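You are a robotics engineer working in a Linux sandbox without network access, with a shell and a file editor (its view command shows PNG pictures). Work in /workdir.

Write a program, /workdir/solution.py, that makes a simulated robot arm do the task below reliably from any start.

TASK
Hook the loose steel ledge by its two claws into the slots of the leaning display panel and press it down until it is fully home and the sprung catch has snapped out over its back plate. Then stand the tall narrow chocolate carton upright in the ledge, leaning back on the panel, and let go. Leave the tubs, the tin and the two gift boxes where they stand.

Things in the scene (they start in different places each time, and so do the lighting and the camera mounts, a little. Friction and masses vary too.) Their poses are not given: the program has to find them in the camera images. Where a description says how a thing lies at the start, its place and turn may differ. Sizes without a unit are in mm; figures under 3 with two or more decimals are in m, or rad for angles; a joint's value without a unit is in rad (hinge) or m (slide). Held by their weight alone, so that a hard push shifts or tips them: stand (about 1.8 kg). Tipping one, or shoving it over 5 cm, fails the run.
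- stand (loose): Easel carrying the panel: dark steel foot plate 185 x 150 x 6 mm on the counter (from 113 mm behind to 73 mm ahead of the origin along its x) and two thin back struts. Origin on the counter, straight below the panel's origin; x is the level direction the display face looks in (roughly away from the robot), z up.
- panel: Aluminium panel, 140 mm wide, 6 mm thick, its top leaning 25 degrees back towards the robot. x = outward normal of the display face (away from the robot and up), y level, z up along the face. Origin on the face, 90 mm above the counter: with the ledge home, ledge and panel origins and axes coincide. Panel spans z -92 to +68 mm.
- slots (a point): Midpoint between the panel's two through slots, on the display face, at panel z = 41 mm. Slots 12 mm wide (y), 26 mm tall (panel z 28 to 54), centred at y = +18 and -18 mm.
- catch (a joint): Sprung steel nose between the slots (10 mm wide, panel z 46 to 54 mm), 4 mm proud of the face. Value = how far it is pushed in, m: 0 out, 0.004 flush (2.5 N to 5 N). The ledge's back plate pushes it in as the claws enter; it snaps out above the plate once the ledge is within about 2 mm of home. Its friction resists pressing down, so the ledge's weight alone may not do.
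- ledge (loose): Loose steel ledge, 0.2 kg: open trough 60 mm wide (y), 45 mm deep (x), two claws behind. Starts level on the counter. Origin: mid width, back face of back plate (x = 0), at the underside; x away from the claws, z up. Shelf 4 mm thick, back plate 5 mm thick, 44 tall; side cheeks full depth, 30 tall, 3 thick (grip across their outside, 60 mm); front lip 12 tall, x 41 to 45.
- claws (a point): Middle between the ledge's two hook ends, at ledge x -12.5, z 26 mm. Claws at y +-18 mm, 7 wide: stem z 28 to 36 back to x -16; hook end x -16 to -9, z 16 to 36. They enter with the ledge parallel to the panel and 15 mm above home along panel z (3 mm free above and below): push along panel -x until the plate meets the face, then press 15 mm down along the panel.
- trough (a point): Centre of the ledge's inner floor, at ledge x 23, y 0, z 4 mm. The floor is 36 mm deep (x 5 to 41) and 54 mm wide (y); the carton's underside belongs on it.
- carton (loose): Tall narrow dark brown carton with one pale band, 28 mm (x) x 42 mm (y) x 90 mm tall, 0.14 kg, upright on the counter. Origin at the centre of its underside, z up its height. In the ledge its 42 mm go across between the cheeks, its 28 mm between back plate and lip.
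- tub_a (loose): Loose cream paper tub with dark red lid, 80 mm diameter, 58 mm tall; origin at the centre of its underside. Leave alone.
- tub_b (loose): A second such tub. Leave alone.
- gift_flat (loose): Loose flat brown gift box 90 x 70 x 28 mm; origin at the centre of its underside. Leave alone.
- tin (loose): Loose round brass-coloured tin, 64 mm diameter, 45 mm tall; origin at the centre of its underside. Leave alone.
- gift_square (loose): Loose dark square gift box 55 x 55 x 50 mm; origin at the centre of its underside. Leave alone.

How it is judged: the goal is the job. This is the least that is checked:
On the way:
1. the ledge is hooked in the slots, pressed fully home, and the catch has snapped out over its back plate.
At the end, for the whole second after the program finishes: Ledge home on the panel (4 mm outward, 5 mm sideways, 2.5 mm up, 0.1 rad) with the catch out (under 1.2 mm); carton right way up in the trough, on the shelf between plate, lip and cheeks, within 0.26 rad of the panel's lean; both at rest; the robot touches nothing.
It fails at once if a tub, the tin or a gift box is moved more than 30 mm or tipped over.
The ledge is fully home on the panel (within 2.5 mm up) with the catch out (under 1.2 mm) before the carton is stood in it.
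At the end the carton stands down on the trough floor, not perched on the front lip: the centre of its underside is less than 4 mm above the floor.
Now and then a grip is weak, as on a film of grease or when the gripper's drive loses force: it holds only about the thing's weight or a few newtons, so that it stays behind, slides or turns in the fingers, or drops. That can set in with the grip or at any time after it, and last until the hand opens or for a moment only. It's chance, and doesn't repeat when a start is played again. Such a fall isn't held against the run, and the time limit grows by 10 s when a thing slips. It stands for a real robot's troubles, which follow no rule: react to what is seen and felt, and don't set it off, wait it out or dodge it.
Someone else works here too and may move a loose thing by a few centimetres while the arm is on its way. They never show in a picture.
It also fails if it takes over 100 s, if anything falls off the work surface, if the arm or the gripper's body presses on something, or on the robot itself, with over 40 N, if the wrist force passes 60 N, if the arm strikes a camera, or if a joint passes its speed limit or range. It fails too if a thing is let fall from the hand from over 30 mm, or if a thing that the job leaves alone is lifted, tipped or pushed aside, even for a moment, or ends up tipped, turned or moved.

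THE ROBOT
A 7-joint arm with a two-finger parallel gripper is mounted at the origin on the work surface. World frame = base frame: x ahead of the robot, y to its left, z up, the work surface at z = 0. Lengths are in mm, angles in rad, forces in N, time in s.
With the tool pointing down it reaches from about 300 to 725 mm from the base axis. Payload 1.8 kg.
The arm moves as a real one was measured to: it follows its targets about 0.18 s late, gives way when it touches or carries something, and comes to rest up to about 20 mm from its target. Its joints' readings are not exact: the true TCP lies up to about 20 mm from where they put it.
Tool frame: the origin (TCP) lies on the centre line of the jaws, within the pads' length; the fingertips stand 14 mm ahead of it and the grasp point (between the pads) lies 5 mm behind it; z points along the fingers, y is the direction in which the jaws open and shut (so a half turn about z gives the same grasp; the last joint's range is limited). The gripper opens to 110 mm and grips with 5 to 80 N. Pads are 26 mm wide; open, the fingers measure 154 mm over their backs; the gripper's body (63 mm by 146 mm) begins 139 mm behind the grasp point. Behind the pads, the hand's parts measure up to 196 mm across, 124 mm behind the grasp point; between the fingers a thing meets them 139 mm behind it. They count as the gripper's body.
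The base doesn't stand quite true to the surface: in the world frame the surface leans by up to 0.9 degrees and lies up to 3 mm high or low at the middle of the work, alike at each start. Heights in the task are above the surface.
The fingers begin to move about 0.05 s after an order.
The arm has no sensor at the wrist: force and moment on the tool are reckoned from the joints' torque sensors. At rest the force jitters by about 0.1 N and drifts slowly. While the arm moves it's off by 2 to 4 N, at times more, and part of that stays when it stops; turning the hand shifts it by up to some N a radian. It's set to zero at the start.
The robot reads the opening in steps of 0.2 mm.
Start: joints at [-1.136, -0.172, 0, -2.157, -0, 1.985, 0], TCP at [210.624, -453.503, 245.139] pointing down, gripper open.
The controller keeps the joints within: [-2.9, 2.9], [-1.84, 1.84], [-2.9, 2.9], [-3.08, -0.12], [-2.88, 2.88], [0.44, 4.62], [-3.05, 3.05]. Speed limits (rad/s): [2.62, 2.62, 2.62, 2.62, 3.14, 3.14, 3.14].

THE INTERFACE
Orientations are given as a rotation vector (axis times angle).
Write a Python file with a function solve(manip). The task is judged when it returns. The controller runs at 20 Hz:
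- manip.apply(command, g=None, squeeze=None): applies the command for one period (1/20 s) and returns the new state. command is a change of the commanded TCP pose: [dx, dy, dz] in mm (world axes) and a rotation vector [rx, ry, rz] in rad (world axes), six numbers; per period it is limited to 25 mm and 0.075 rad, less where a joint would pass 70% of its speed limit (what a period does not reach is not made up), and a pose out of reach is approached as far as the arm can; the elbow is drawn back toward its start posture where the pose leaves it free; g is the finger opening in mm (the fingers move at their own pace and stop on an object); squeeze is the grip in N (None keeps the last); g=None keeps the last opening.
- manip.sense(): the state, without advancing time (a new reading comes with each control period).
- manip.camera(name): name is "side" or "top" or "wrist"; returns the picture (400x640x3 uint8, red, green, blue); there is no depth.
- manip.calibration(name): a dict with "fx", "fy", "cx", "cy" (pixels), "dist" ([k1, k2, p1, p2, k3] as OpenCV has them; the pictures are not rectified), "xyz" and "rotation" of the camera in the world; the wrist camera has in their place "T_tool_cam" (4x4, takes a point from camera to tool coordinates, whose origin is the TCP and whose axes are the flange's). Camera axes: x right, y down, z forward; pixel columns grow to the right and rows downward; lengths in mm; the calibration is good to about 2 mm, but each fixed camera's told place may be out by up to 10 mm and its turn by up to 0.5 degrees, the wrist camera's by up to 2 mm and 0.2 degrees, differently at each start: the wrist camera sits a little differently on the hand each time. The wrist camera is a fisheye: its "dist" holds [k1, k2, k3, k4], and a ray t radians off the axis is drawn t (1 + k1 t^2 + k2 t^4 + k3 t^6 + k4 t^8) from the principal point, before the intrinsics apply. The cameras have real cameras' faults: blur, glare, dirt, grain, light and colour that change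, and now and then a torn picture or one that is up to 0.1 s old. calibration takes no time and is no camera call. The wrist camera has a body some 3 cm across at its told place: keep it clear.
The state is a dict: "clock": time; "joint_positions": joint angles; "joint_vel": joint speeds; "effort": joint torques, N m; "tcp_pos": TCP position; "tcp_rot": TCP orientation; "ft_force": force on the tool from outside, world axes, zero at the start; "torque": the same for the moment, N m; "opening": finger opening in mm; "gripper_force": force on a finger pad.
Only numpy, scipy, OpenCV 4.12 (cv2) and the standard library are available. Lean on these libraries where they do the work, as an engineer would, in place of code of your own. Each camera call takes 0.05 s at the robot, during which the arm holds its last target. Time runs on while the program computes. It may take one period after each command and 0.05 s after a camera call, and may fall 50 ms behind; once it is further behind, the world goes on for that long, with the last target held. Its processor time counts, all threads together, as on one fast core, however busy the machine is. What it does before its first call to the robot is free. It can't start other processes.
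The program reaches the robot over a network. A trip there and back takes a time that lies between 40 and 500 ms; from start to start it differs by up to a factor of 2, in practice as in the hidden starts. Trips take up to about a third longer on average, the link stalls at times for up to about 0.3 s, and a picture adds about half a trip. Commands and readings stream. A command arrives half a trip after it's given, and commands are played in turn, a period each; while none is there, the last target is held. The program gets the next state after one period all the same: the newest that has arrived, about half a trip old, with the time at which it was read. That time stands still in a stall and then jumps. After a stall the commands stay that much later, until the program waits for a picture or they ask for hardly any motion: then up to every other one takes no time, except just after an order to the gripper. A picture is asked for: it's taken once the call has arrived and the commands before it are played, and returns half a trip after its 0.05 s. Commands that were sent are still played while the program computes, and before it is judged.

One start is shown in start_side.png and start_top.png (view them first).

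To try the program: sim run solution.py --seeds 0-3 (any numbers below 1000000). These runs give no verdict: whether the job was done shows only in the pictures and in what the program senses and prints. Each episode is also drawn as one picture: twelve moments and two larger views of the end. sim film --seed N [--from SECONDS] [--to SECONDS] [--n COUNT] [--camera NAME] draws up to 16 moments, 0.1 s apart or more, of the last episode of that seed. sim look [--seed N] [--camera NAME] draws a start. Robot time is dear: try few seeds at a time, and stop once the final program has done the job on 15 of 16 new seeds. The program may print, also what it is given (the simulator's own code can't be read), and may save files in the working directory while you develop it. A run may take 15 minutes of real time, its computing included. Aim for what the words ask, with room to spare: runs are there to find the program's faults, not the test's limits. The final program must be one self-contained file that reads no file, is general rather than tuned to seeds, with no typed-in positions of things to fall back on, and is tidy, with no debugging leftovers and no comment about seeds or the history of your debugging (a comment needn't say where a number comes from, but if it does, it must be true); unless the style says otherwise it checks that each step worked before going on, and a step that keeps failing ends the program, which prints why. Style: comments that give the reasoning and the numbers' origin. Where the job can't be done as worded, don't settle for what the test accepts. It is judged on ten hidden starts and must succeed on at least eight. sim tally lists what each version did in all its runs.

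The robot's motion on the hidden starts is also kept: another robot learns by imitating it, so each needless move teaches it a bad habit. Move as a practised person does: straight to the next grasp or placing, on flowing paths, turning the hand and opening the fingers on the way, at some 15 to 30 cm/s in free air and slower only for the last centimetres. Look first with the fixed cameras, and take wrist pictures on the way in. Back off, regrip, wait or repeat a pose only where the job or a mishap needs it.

View /workdir/start_side.png

View /workdir/start_top.png

```bash
cd /workdir; ls -la; sim --help; sim run --help; sim look --help; sim film --help; nproc; python3 -c "import cv2,scipy,numpy;print(cv2.__version__,scipy.__version__,numpy.__version__)"; python3 -c "import matplotlib"
```

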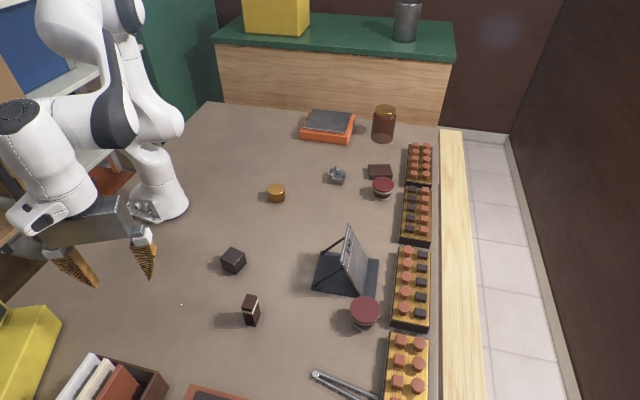

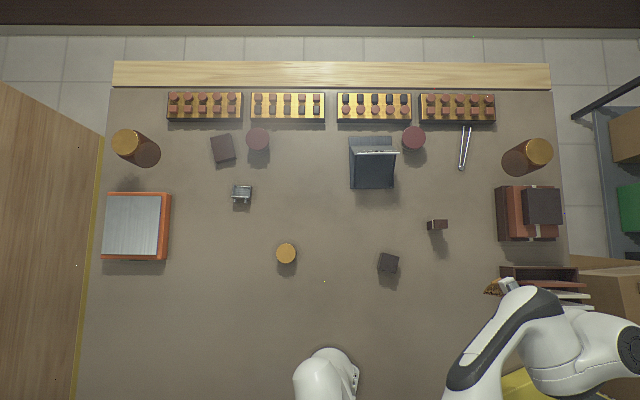

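```text
total 696
drwxr-xr-x  3 agent agent   4096 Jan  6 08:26 .
drwxr-xr-x 23 root  root    4096 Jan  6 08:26 ..
drwxr-xr-x  2 agent agent   4096 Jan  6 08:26 pics
-rw-r--r--  1 agent agent 318768 Jan  1  1970 start_side.png
-rw-r--r--  1 agent agent 380708 Jan  1  1970 start_top.png
usage: sim [-h] {run,look,film,tally} ...

positional arguments:
  {run,look,film,tally}

options:
  -h, --help            show this help message and exit
usage: sim run [-h] [--seeds SEEDS] [--film] program

positional arguments:
  program

options:
  -h, --help     show this help message and exit
  --seeds SEEDS
  --film
usage: sim look [-h] [--seed SEED] [--camera CAMERA]

options:
  -h, --help       show this help message and exit
  --seed SEED
  --camera CAMERA
usage: sim film [-h] [--seed SEED] [--from START] [--to STOP] [--n N]
                [--camera CAMERA]

options:
  -h, --help       show this help message and exit
  --seed SEED
  --from START
  --to STOP
  --n N
  --camera CAMERA
4
4.12.0 1.16.1 2.3.5
Traceback (most recent call last):
  File "<string>", line 1, in <module>
    import matplotlib
ModuleNotFoundError: No module named 'matplotlib'
```

```bash
cd /workdir; for s in 0 1 2 3; do sim look --seed $s; done; sim look --seed 0 --camera wrist; ls -la pics; sim tally
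```

```text
picture: /workdir/pics/look_1.png
picture: /workdir/pics/look_2.png
picture: /workdir/pics/look_3.png
picture: /workdir/pics/look_4.png
picture: /workdir/pics/look_5.png
total 1532
drwxr-xr-x 2 agent agent   4096 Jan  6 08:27 .
drwxr-xr-x 3 agent agent   4096 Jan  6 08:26 ..
-rw-r--r-- 1 agent agent 317480 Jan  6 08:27 look_1.png
-rw-r--r-- 1 agent agent 317077 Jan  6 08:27 look_2.png
-rw-r--r-- 1 agent agent 316349 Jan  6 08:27 look_3.png
-rw-r--r-- 1 agent agent 346140 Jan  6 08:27 look_4.png
-rw-r--r-- 1 agent agent 250564 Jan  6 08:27 look_5.png
no runs yet
```

View /workdir/pics/look_1.png

View /workdir/pics/look_4.png

View /workdir/pics/look_5.png

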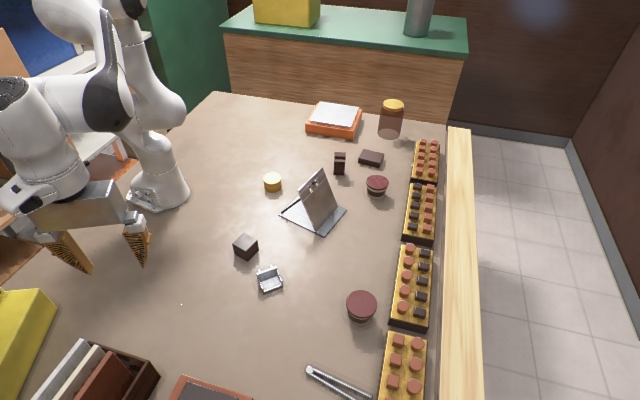

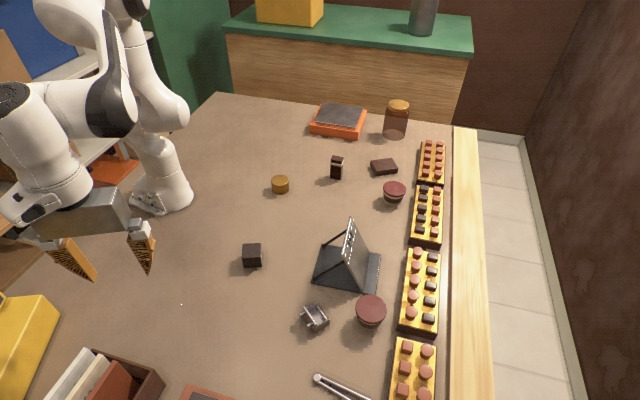

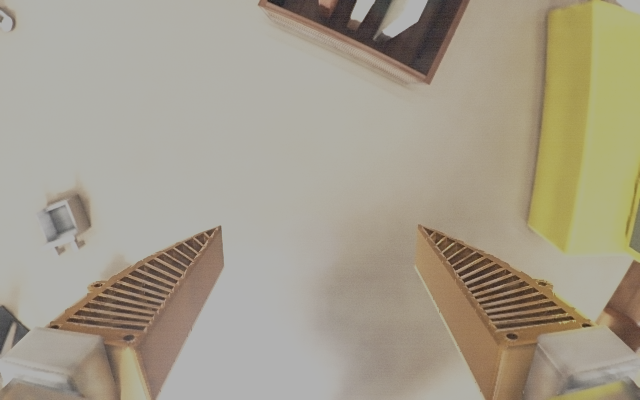

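```bash
cd /workdir; rm d/*; cat > probe0.py <<'E'
import numpy as np, cv2, pickle, time, os
def solve(m):
    out={}
    for n in ['top','side']:
        out[n]=(m.camera(n),m.calibration(n))
    k='%d'%abs(out['top'][1]['xyz'][0]*1e4)
    print('KEY',k, m.sense()['clock'])
    pickle.dump(out,open('d/p0_%s.pkl'%k,'wb'))
E
sim run probe0.py --seeds 0-23 > o.txt; awk '/^seed/{s=$2; sub(":","",s)} /KEY/{print s,$2,$3; system("mv d/p0_"$2".pkl d/fix_"s".pkl")}' o.txt
cat > mont.py <<'E'
import pickle,cv2,numpy as np
for b in range(2):
    T=[cv2.resize(pickle.load(open(f'd/fix_{s}.pkl','rb'))['top'][0][90:300,170:490,::-1],None,fx=2,fy=2,interpolation=cv2.INTER_CUBIC) for s in range(12*b,12*b+12)]
    cv2.imwrite(f'm{b}.png',np.vstack([np.hstack(T[i:i+3]) for i in range(0,12,3)]))
E
python3 mont.py
```

View /workdir/m0.png

View /workdir/m1.png

```text
0 3348190 0.4083
1 3123105 0.3333
2 3272160 0.425
3 3397802 0.3833
4 3141819 0.325
5 3243700 0.5
6 3497517 0.375
7 3081476 0.45
8 3462541 0.4417
9 3272650 0.4
10 3514630 0.3917
11 3191300 0.375
12 3318877 0.3417
13 3485857 0.3167
14 3449565 0.3583
15 3239755 0.35
16 3223499 0.3417
17 3501265 0.4833
18 3361461 0.4667
19 3499547 0.4583
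20 3468319 0.375
21 3461215 0.35
22 3162737 0.3417
23 3365099 0.325
```

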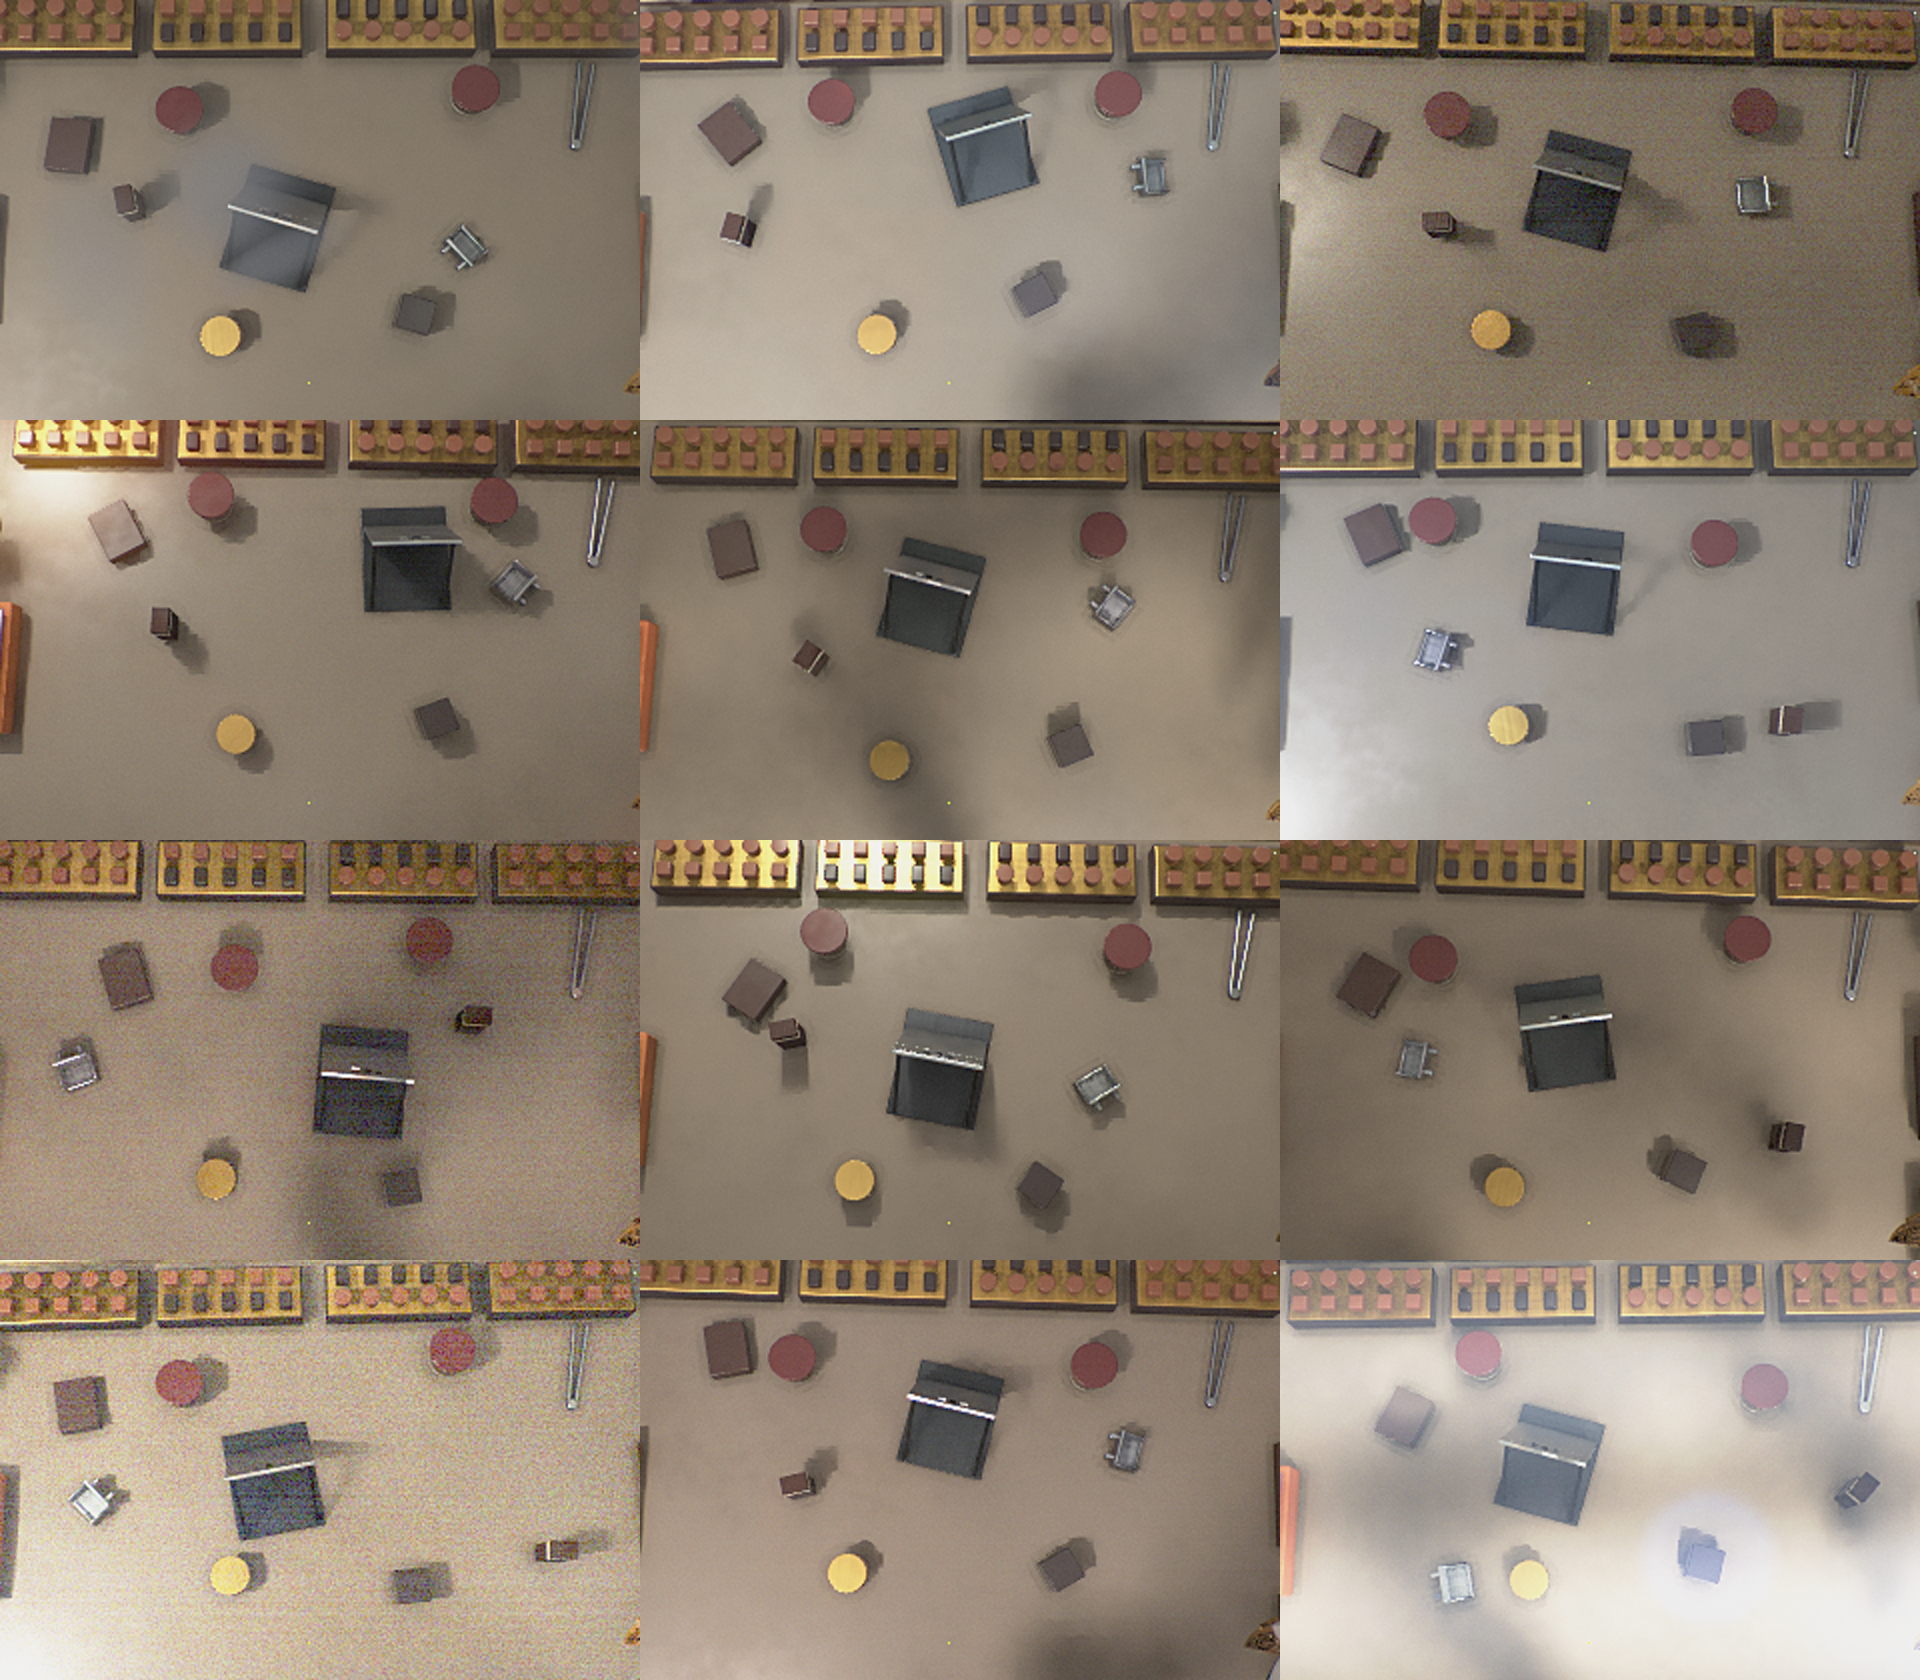

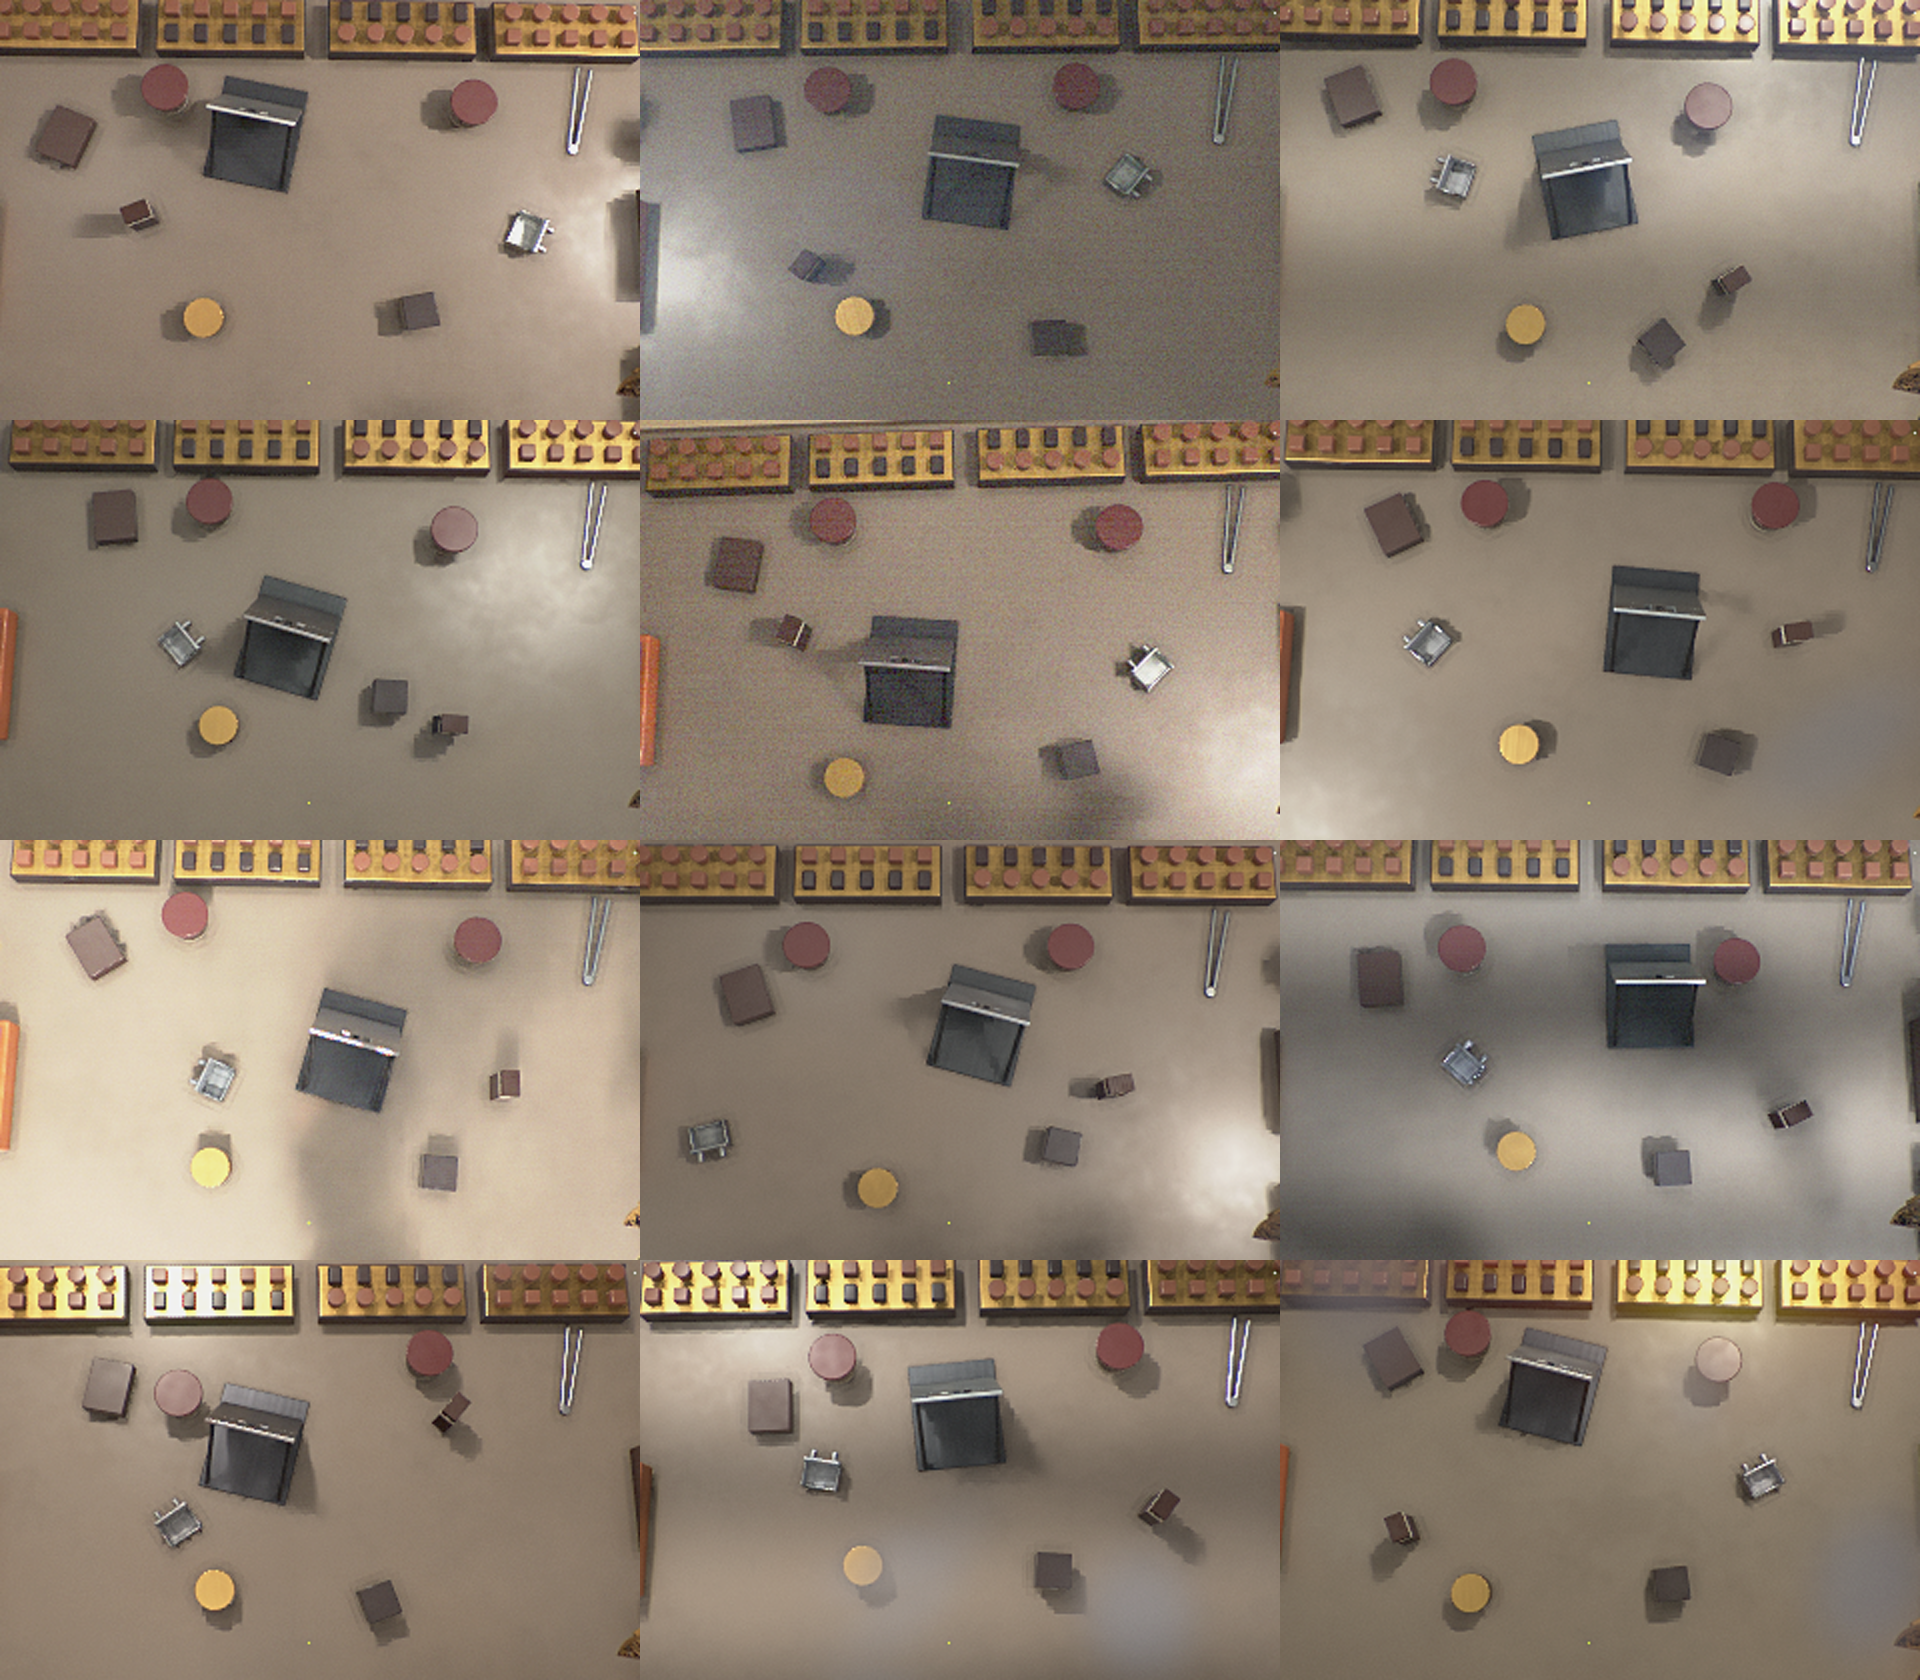

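```bash
cd /workdir; cat > mont.py <<'E'
import pickle,cv2,numpy as np
T=[cv2.resize(pickle.load(open(f'd/fix_{s}.pkl','rb'))['side'][0][130:350,190:430,::-1],None,fx=2,fy=2,interpolation=cv2.INTER_CUBIC) for s in [0,1,2,6,9,11,13,15,18,20,21,22]]
cv2.imwrite(f'm0.png',np.vstack([np.hstack(T[i:i+4]) for i in range(0,12,4)]))
L=[(465,246),(1150,176),(1755,196),(515,582),(1112,607),(1437,650),(75,1068),(1097,1086),(1417,1058),(92,1502),(1126,1448),(1454,1582),
(527,232),(1128,175),(1455,177),(181,645),(1150,668),(1430,642),(215,1080),(709,1138),(1465,1063),(178,1523),(822,1473),(1762,1478)]
C=[(128,202),(738,230),(1438,224),(164,624),(810,658),(1785,720),(475,1018),(787,1033),(1787,1137),(556,1550),(797,1485),(1858,1490),
(139,214),(806,266),(1732,280),(450,725),(793,633),(1793,634),(505,1084),(1115,1087),(1790,1113),(451,1414),(1160,1507),(1402,1529)]
S=[(280,220),(985,130),(1580,177),(412,540),(930,582),(1577,560),(367,1076),(940,1055),(1566,1020),(270,1473),(952,1405),(1548,1452),
(255,115),(973,160),(1586,168),(290,622),(908,665),(1657,612),(354,1040),(987,1010),(1658,980),(250,1428),(955,1398),(1553,1372)]
f=lambda L:[((u%640)/2+170,(v%420)/2+90) for u,v in L]
L,C,S=f(L),f(C),f(S)
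pickle.dump((L,C,S),open('d/labels.pkl','wb'))
T=[]
for P in L,C:
  for s in range(24):
    im=pickle.load(open(f'd/fix_{s}.pkl','rb'))['top'][0][...,::-1]; u,v=map(int,P[s])
    T.append(cv2.resize(im[v-20:v+20,u-20:u+20],None,fx=6,fy=6,interpolation=cv2.INTER_CUBIC))
cv2.imwrite(f'm1.png',np.vstack([np.hstack(T[i:i+8]) for i in range(0,48,8)]))
E
python3 mont.py
```

View /workdir/m0.png

View /workdir/m1.png

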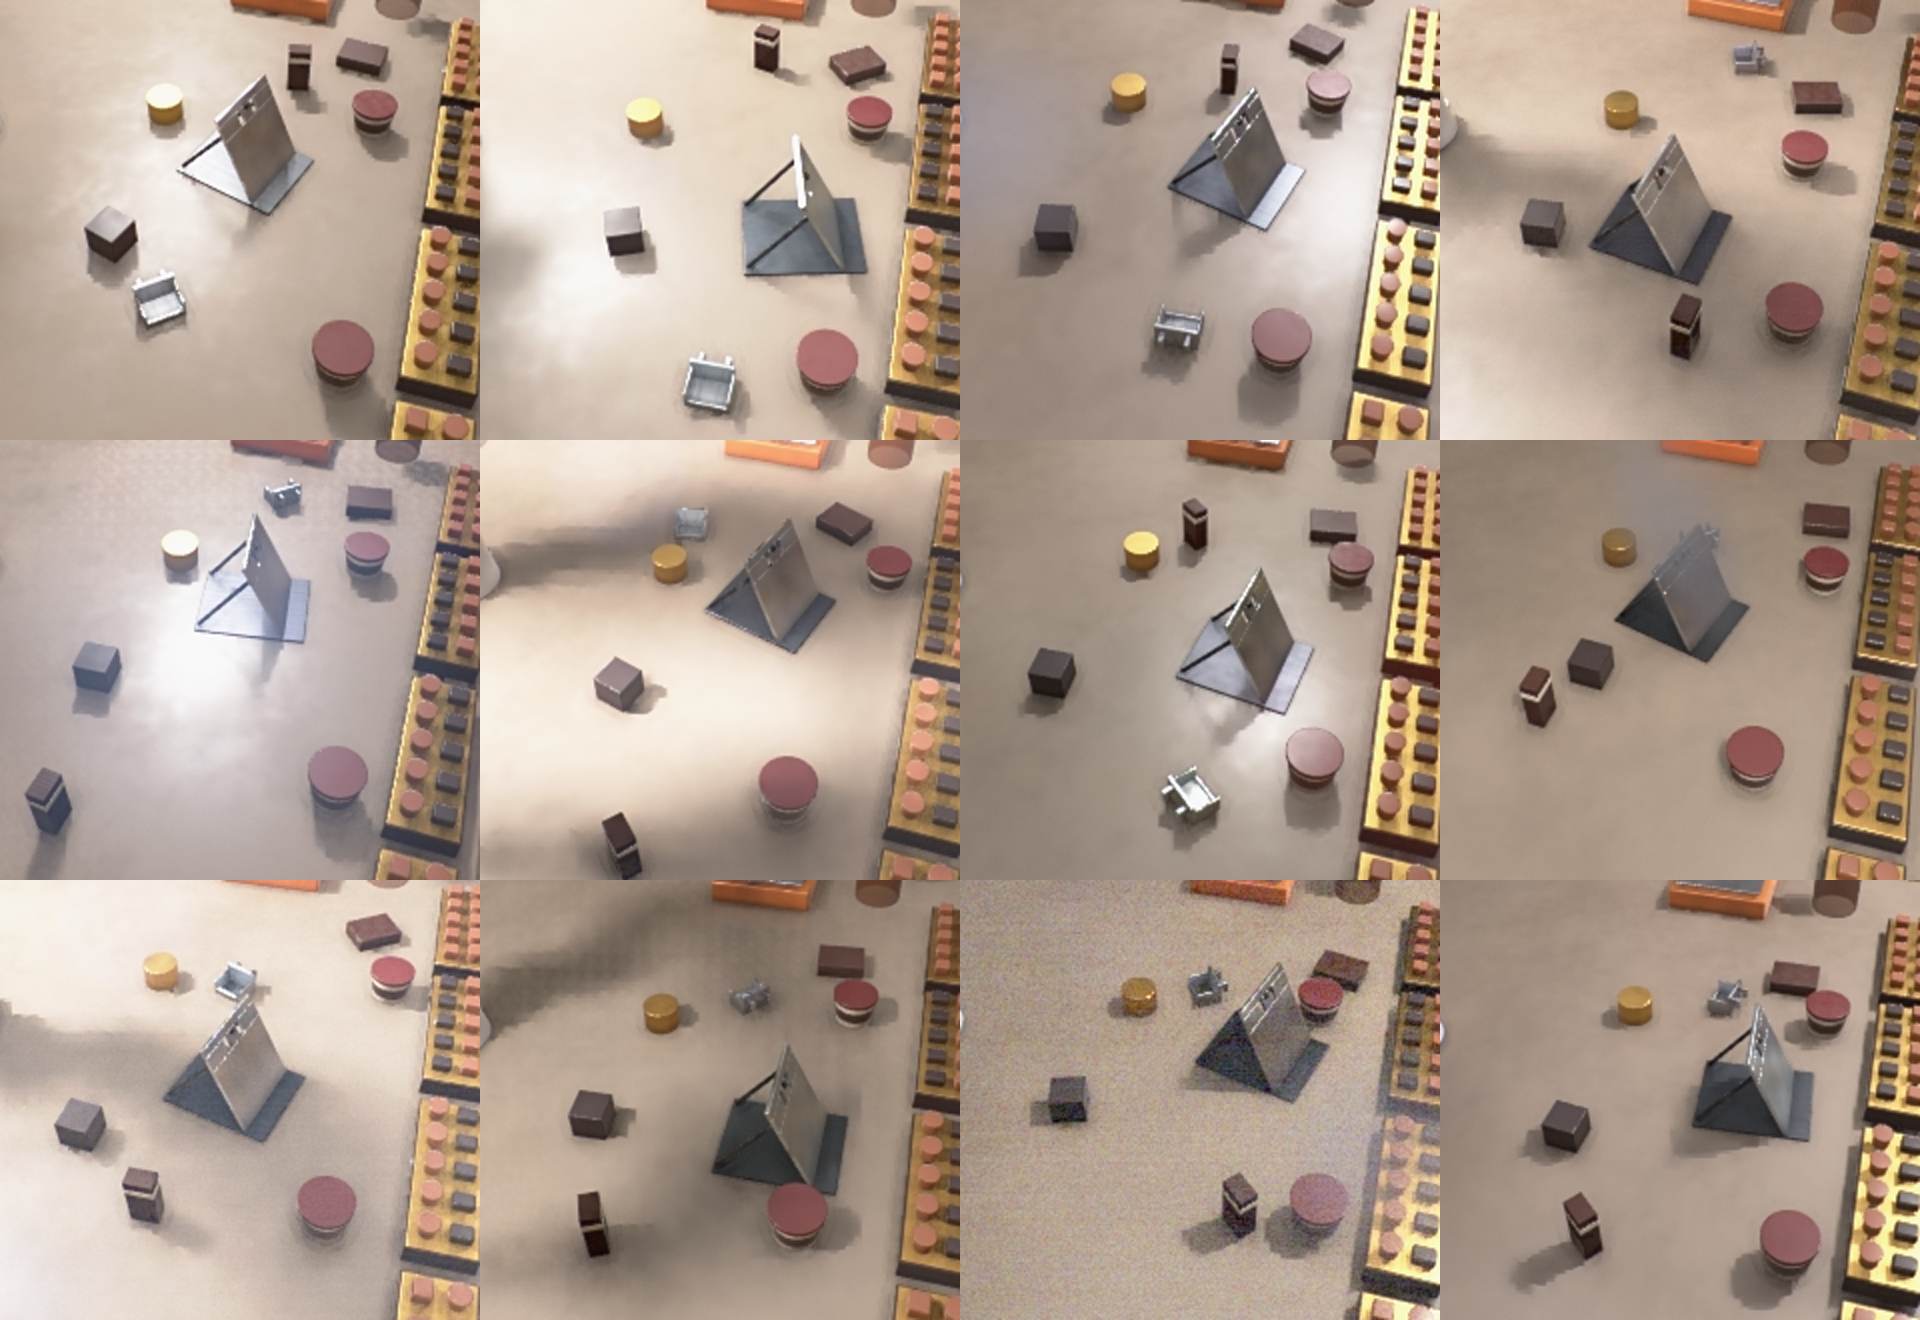

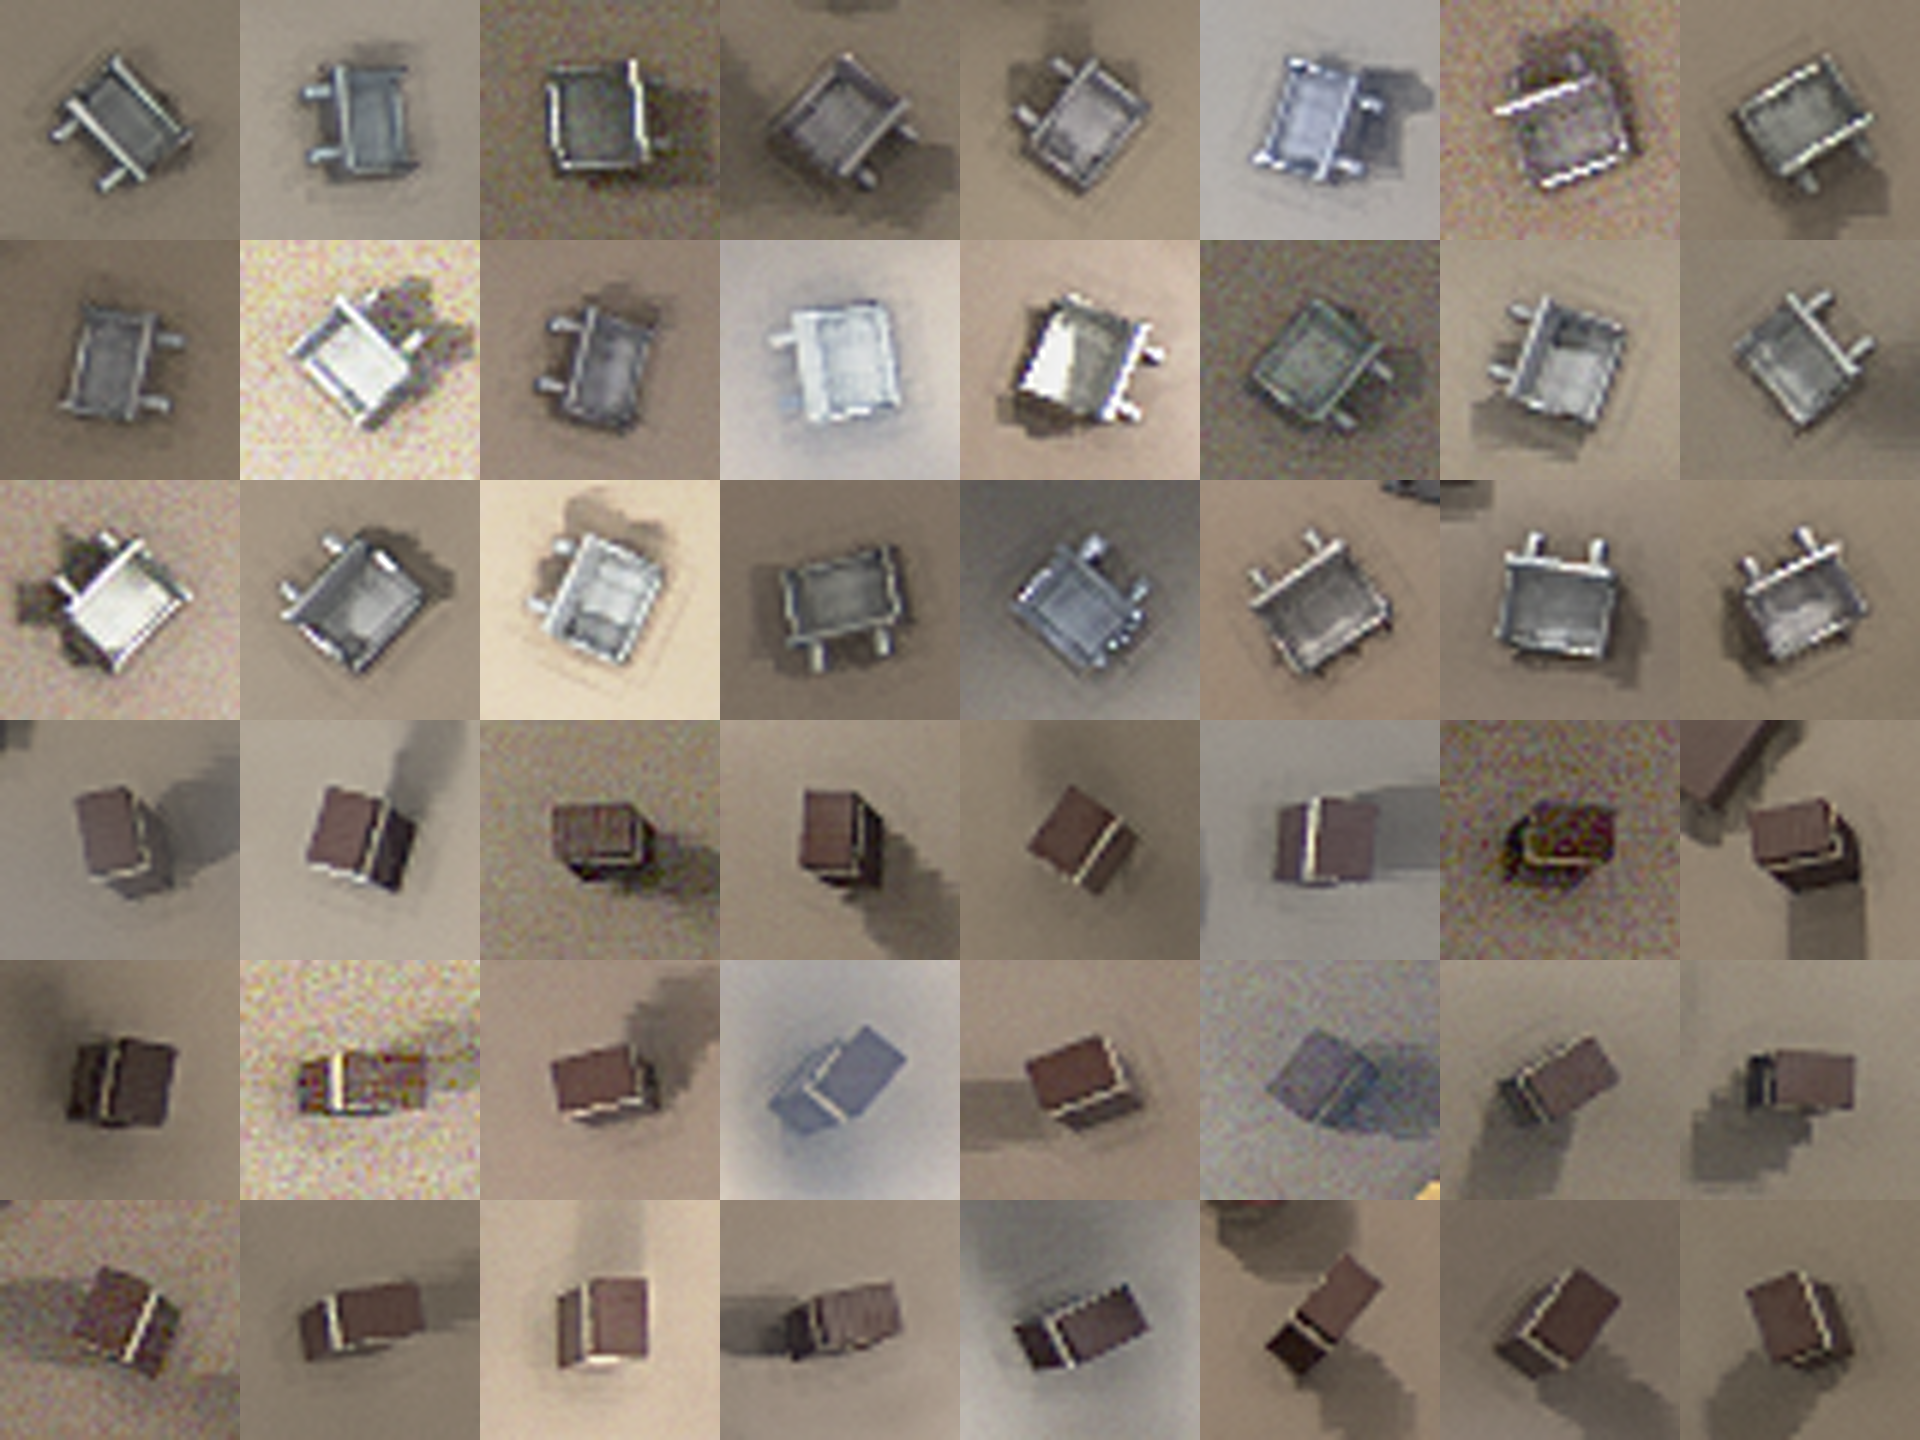

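```bash
cd /workdir; cat > geo.py <<'E'
import numpy as np, cv2
from scipy.spatial.transform import Rotation as Rot
def rot(v): return cv2.Rodrigues(np.asarray(v,float))[0]
def log(R): return Rot.from_matrix(R).as_rotvec()
def pose(p=(0,0,0),r=(0,0,0)):
    T=np.eye(4); T[:3,:3]=rot(r); T[:3,3]=p; return T
inv=np.linalg.inv
def ray(cal,u,v):
    K=np.array([[cal['fx'],0,cal['cx']],[0,cal['fy'],cal['cy']],[0,0,1]])
    x=cv2.undistortPoints(np.array([[[u,v]]],float),K,cal['dist'])[0,0]
    return rot(cal['rotation'])@np.r_[x,1]
def onplane(cal,uv,z):
    d=ray(cal,*uv); return cal['xyz']+d*(z-cal['xyz'][2])/d[2]
E
python3 - <<'E'
from geo import *
import pickle
L,C,S=pickle.load(open('d/labels.pkl','rb'))
for s in range(24):
    cal=pickle.load(open(f'd/fix_{s}.pkl','rb'))['top'][1]
    print(s,onplane(cal,L[s],20)[:2].round(),onplane(cal,C[s],55)[:2].round(),(onplane(cal,S[s],151)[:2]+[31,0]).round())
E
cat > probe1.py <<'E'
import sys; sys.path.insert(0,'/workdir')
from geo import *
import pickle
YAW={0:(-42,-15),1:(-90,14),6:(200,-3),9:(135,10),11:(-85,-14),13:(50,-5)}
def solve(m):
    L,C,S=pickle.load(open('d/labels.pkl','rb'))
    cal=m.calibration('top')
    s=[s for s in range(24) if np.allclose(pickle.load(open(f'd/fix_{s}.pkl','rb'))['top'][1]['xyz'],cal['xyz'])][0]
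    l=onplane(cal,L[s],20); c=onplane(cal,C[s],55); st=onplane(cal,S[s],151)
    ly,sy=np.radians(YAW[s])
    LOG=[];P=[]
    cur=[np.array([210.624,-453.503,245.139]),-1.136,0.]
    def R(y,t): return rot([0,0,y])@rot([0,-t,0])@rot([np.pi,0,0])
    def go(p,y,t,g=None,wait=12):
        p0,y0,t0=cur; p=np.array(p,float)
        T=max(np.linalg.norm(p-p0)/200,abs(y-y0)/0.9,abs(t-t0)/0.6,0.6); n=int(T*20)
        pp,Rp=p0,R(y0,t0)
        for i in range(1,n+1+wait):
            u=min(1,i/n); u=(1-np.cos(np.pi*u))/2
            q=p0+(p-p0)*u; Rq=R(y0+(y-y0)*u,t0+(t-t0)*u)
            st=m.apply(np.r_[q-pp,log(Rq@Rp.T)],g); pp,Rp=q,Rq
            LOG.append((q,Rq,st))
        cur[:]=p,y,t
    def pic(tag):
        im=m.camera('wrist'); P.append((tag,im,m.sense()))
    az=np.arctan2(l[1],l[0]); ly=az+np.clip((ly-az+np.pi)%(2*np.pi)-np.pi,-2.9,2.9)
    go([l[0],l[1],190],ly,0,85); pic('l')
    go([l[0],l[1],110],ly,0); pic('l')
    go([l[0],l[1],75],ly,0); pic('l')
    go([l[0],l[1],200],ly,0,wait=0)
    Tp=pose([st[0],st[1],90],[0,0,sy])@pose([31,0,0],[0,-np.radians(25),0])
    go((Tp@[80,0,110,1])[:3],sy,.436,60); pic('p')
    go((Tp@[55,0,35,1])[:3],sy,.436); pic('p')
    go((Tp@[55,0,35,1])[:3],sy,.2); pic('p')
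    go((Tp@[80,0,130,1])[:3],sy,.2,wait=0)
    go([c[0],c[1],200],0,0,70); pic('c')
    go([c[0],c[1],135],0,0); pic('c')
    pickle.dump((LOG,P,m.calibration('wrist')),open(f'd/p1_{s}.pkl','wb'))
E
sim run probe1.py --seeds 0-1;  sim run probe1.py --seeds 6; sim run probe1.py --seeds 11
```

```text
0 [ 487. -248.] [560. 304.] [543.  53.]
1 [ 593. -315.] [509. 378.] [672. -29.]
2 [ 584. -276.] [521. 260.] [613.  29.]
3 [ 618. -318.] [526. 274.] [ 682. -123.]
4 [ 587. -246.] [491. 259.] [626.  59.]
5 [507. 267.] [ 379. -299.] [653.  31.]
6 [513. 400.] [ 601. -266.] [521. -79.]
7 [ 491. -212.] [559. 302.] [542.  46.]
8 [525. 287.] [ 405. -324.] [600.  38.]
9 [515. 389.] [ 409. -378.] [563.  79.]
10 [ 567. -294.] [487. 257.] [636.   5.]
11 [350. 260.] [ 494. -410.] [574.  94.]
12 [ 508. -351.] [531. 293.] [700. 100.]
13 [ 602. -281.] [450. 262.] [633. -12.]
14 [574. 246.] [ 410. -216.] [599.  25.]
15 [504. 255.] [ 375. -193.] [553.  66.]
16 [ 479. -309.] [548. 285.] [507.  86.]
17 [502. 310.] [ 520. -287.] [568. -58.]
18 [470. 194.] [ 469. -283.] [551. -34.]
19 [409. 414.] [ 494. -254.] [630. -41.]
20 [509. 204.] [ 423. -336.] [ 653. -107.]
21 [480. 227.] [ 649. -231.] [639.  99.]
22 [539. 242.] [ 469. -307.] [658.  17.]
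23 [ 516. -284.] [419. 317.] [690.  71.]
seed 0: ran (16.83 s)
  peaks (forces smoothed over 0.04 s; joint_speed as a share of its limit): {'wrist_N': 2.74, 'joint_speed': 0.25}
seed 1: ran (18.13 s)
  peaks (forces smoothed over 0.04 s; joint_speed as a share of its limit): {'wrist_N': 2.82, 'joint_speed': 0.42}
seed 0 drawn, picture: /workdir/pics/film_28_0.png
seed 1 drawn, picture: /workdir/pics/film_28_1.png
2 run
seed 6: ran (22.32 s)
  peaks (forces smoothed over 0.04 s; joint_speed as a share of its limit): {'wrist_N': 2.76, 'joint_speed': 0.41}
seed 6 drawn, picture: /workdir/pics/film_29_6.png
1 run
seed 11: ran (20.09 s)
  peaks (forces smoothed over 0.04 s; joint_speed as a share of its limit): {'wrist_N': 2.63, 'joint_speed': 0.42}
seed 11 drawn, picture: /workdir/pics/film_30_11.png
1 run
```

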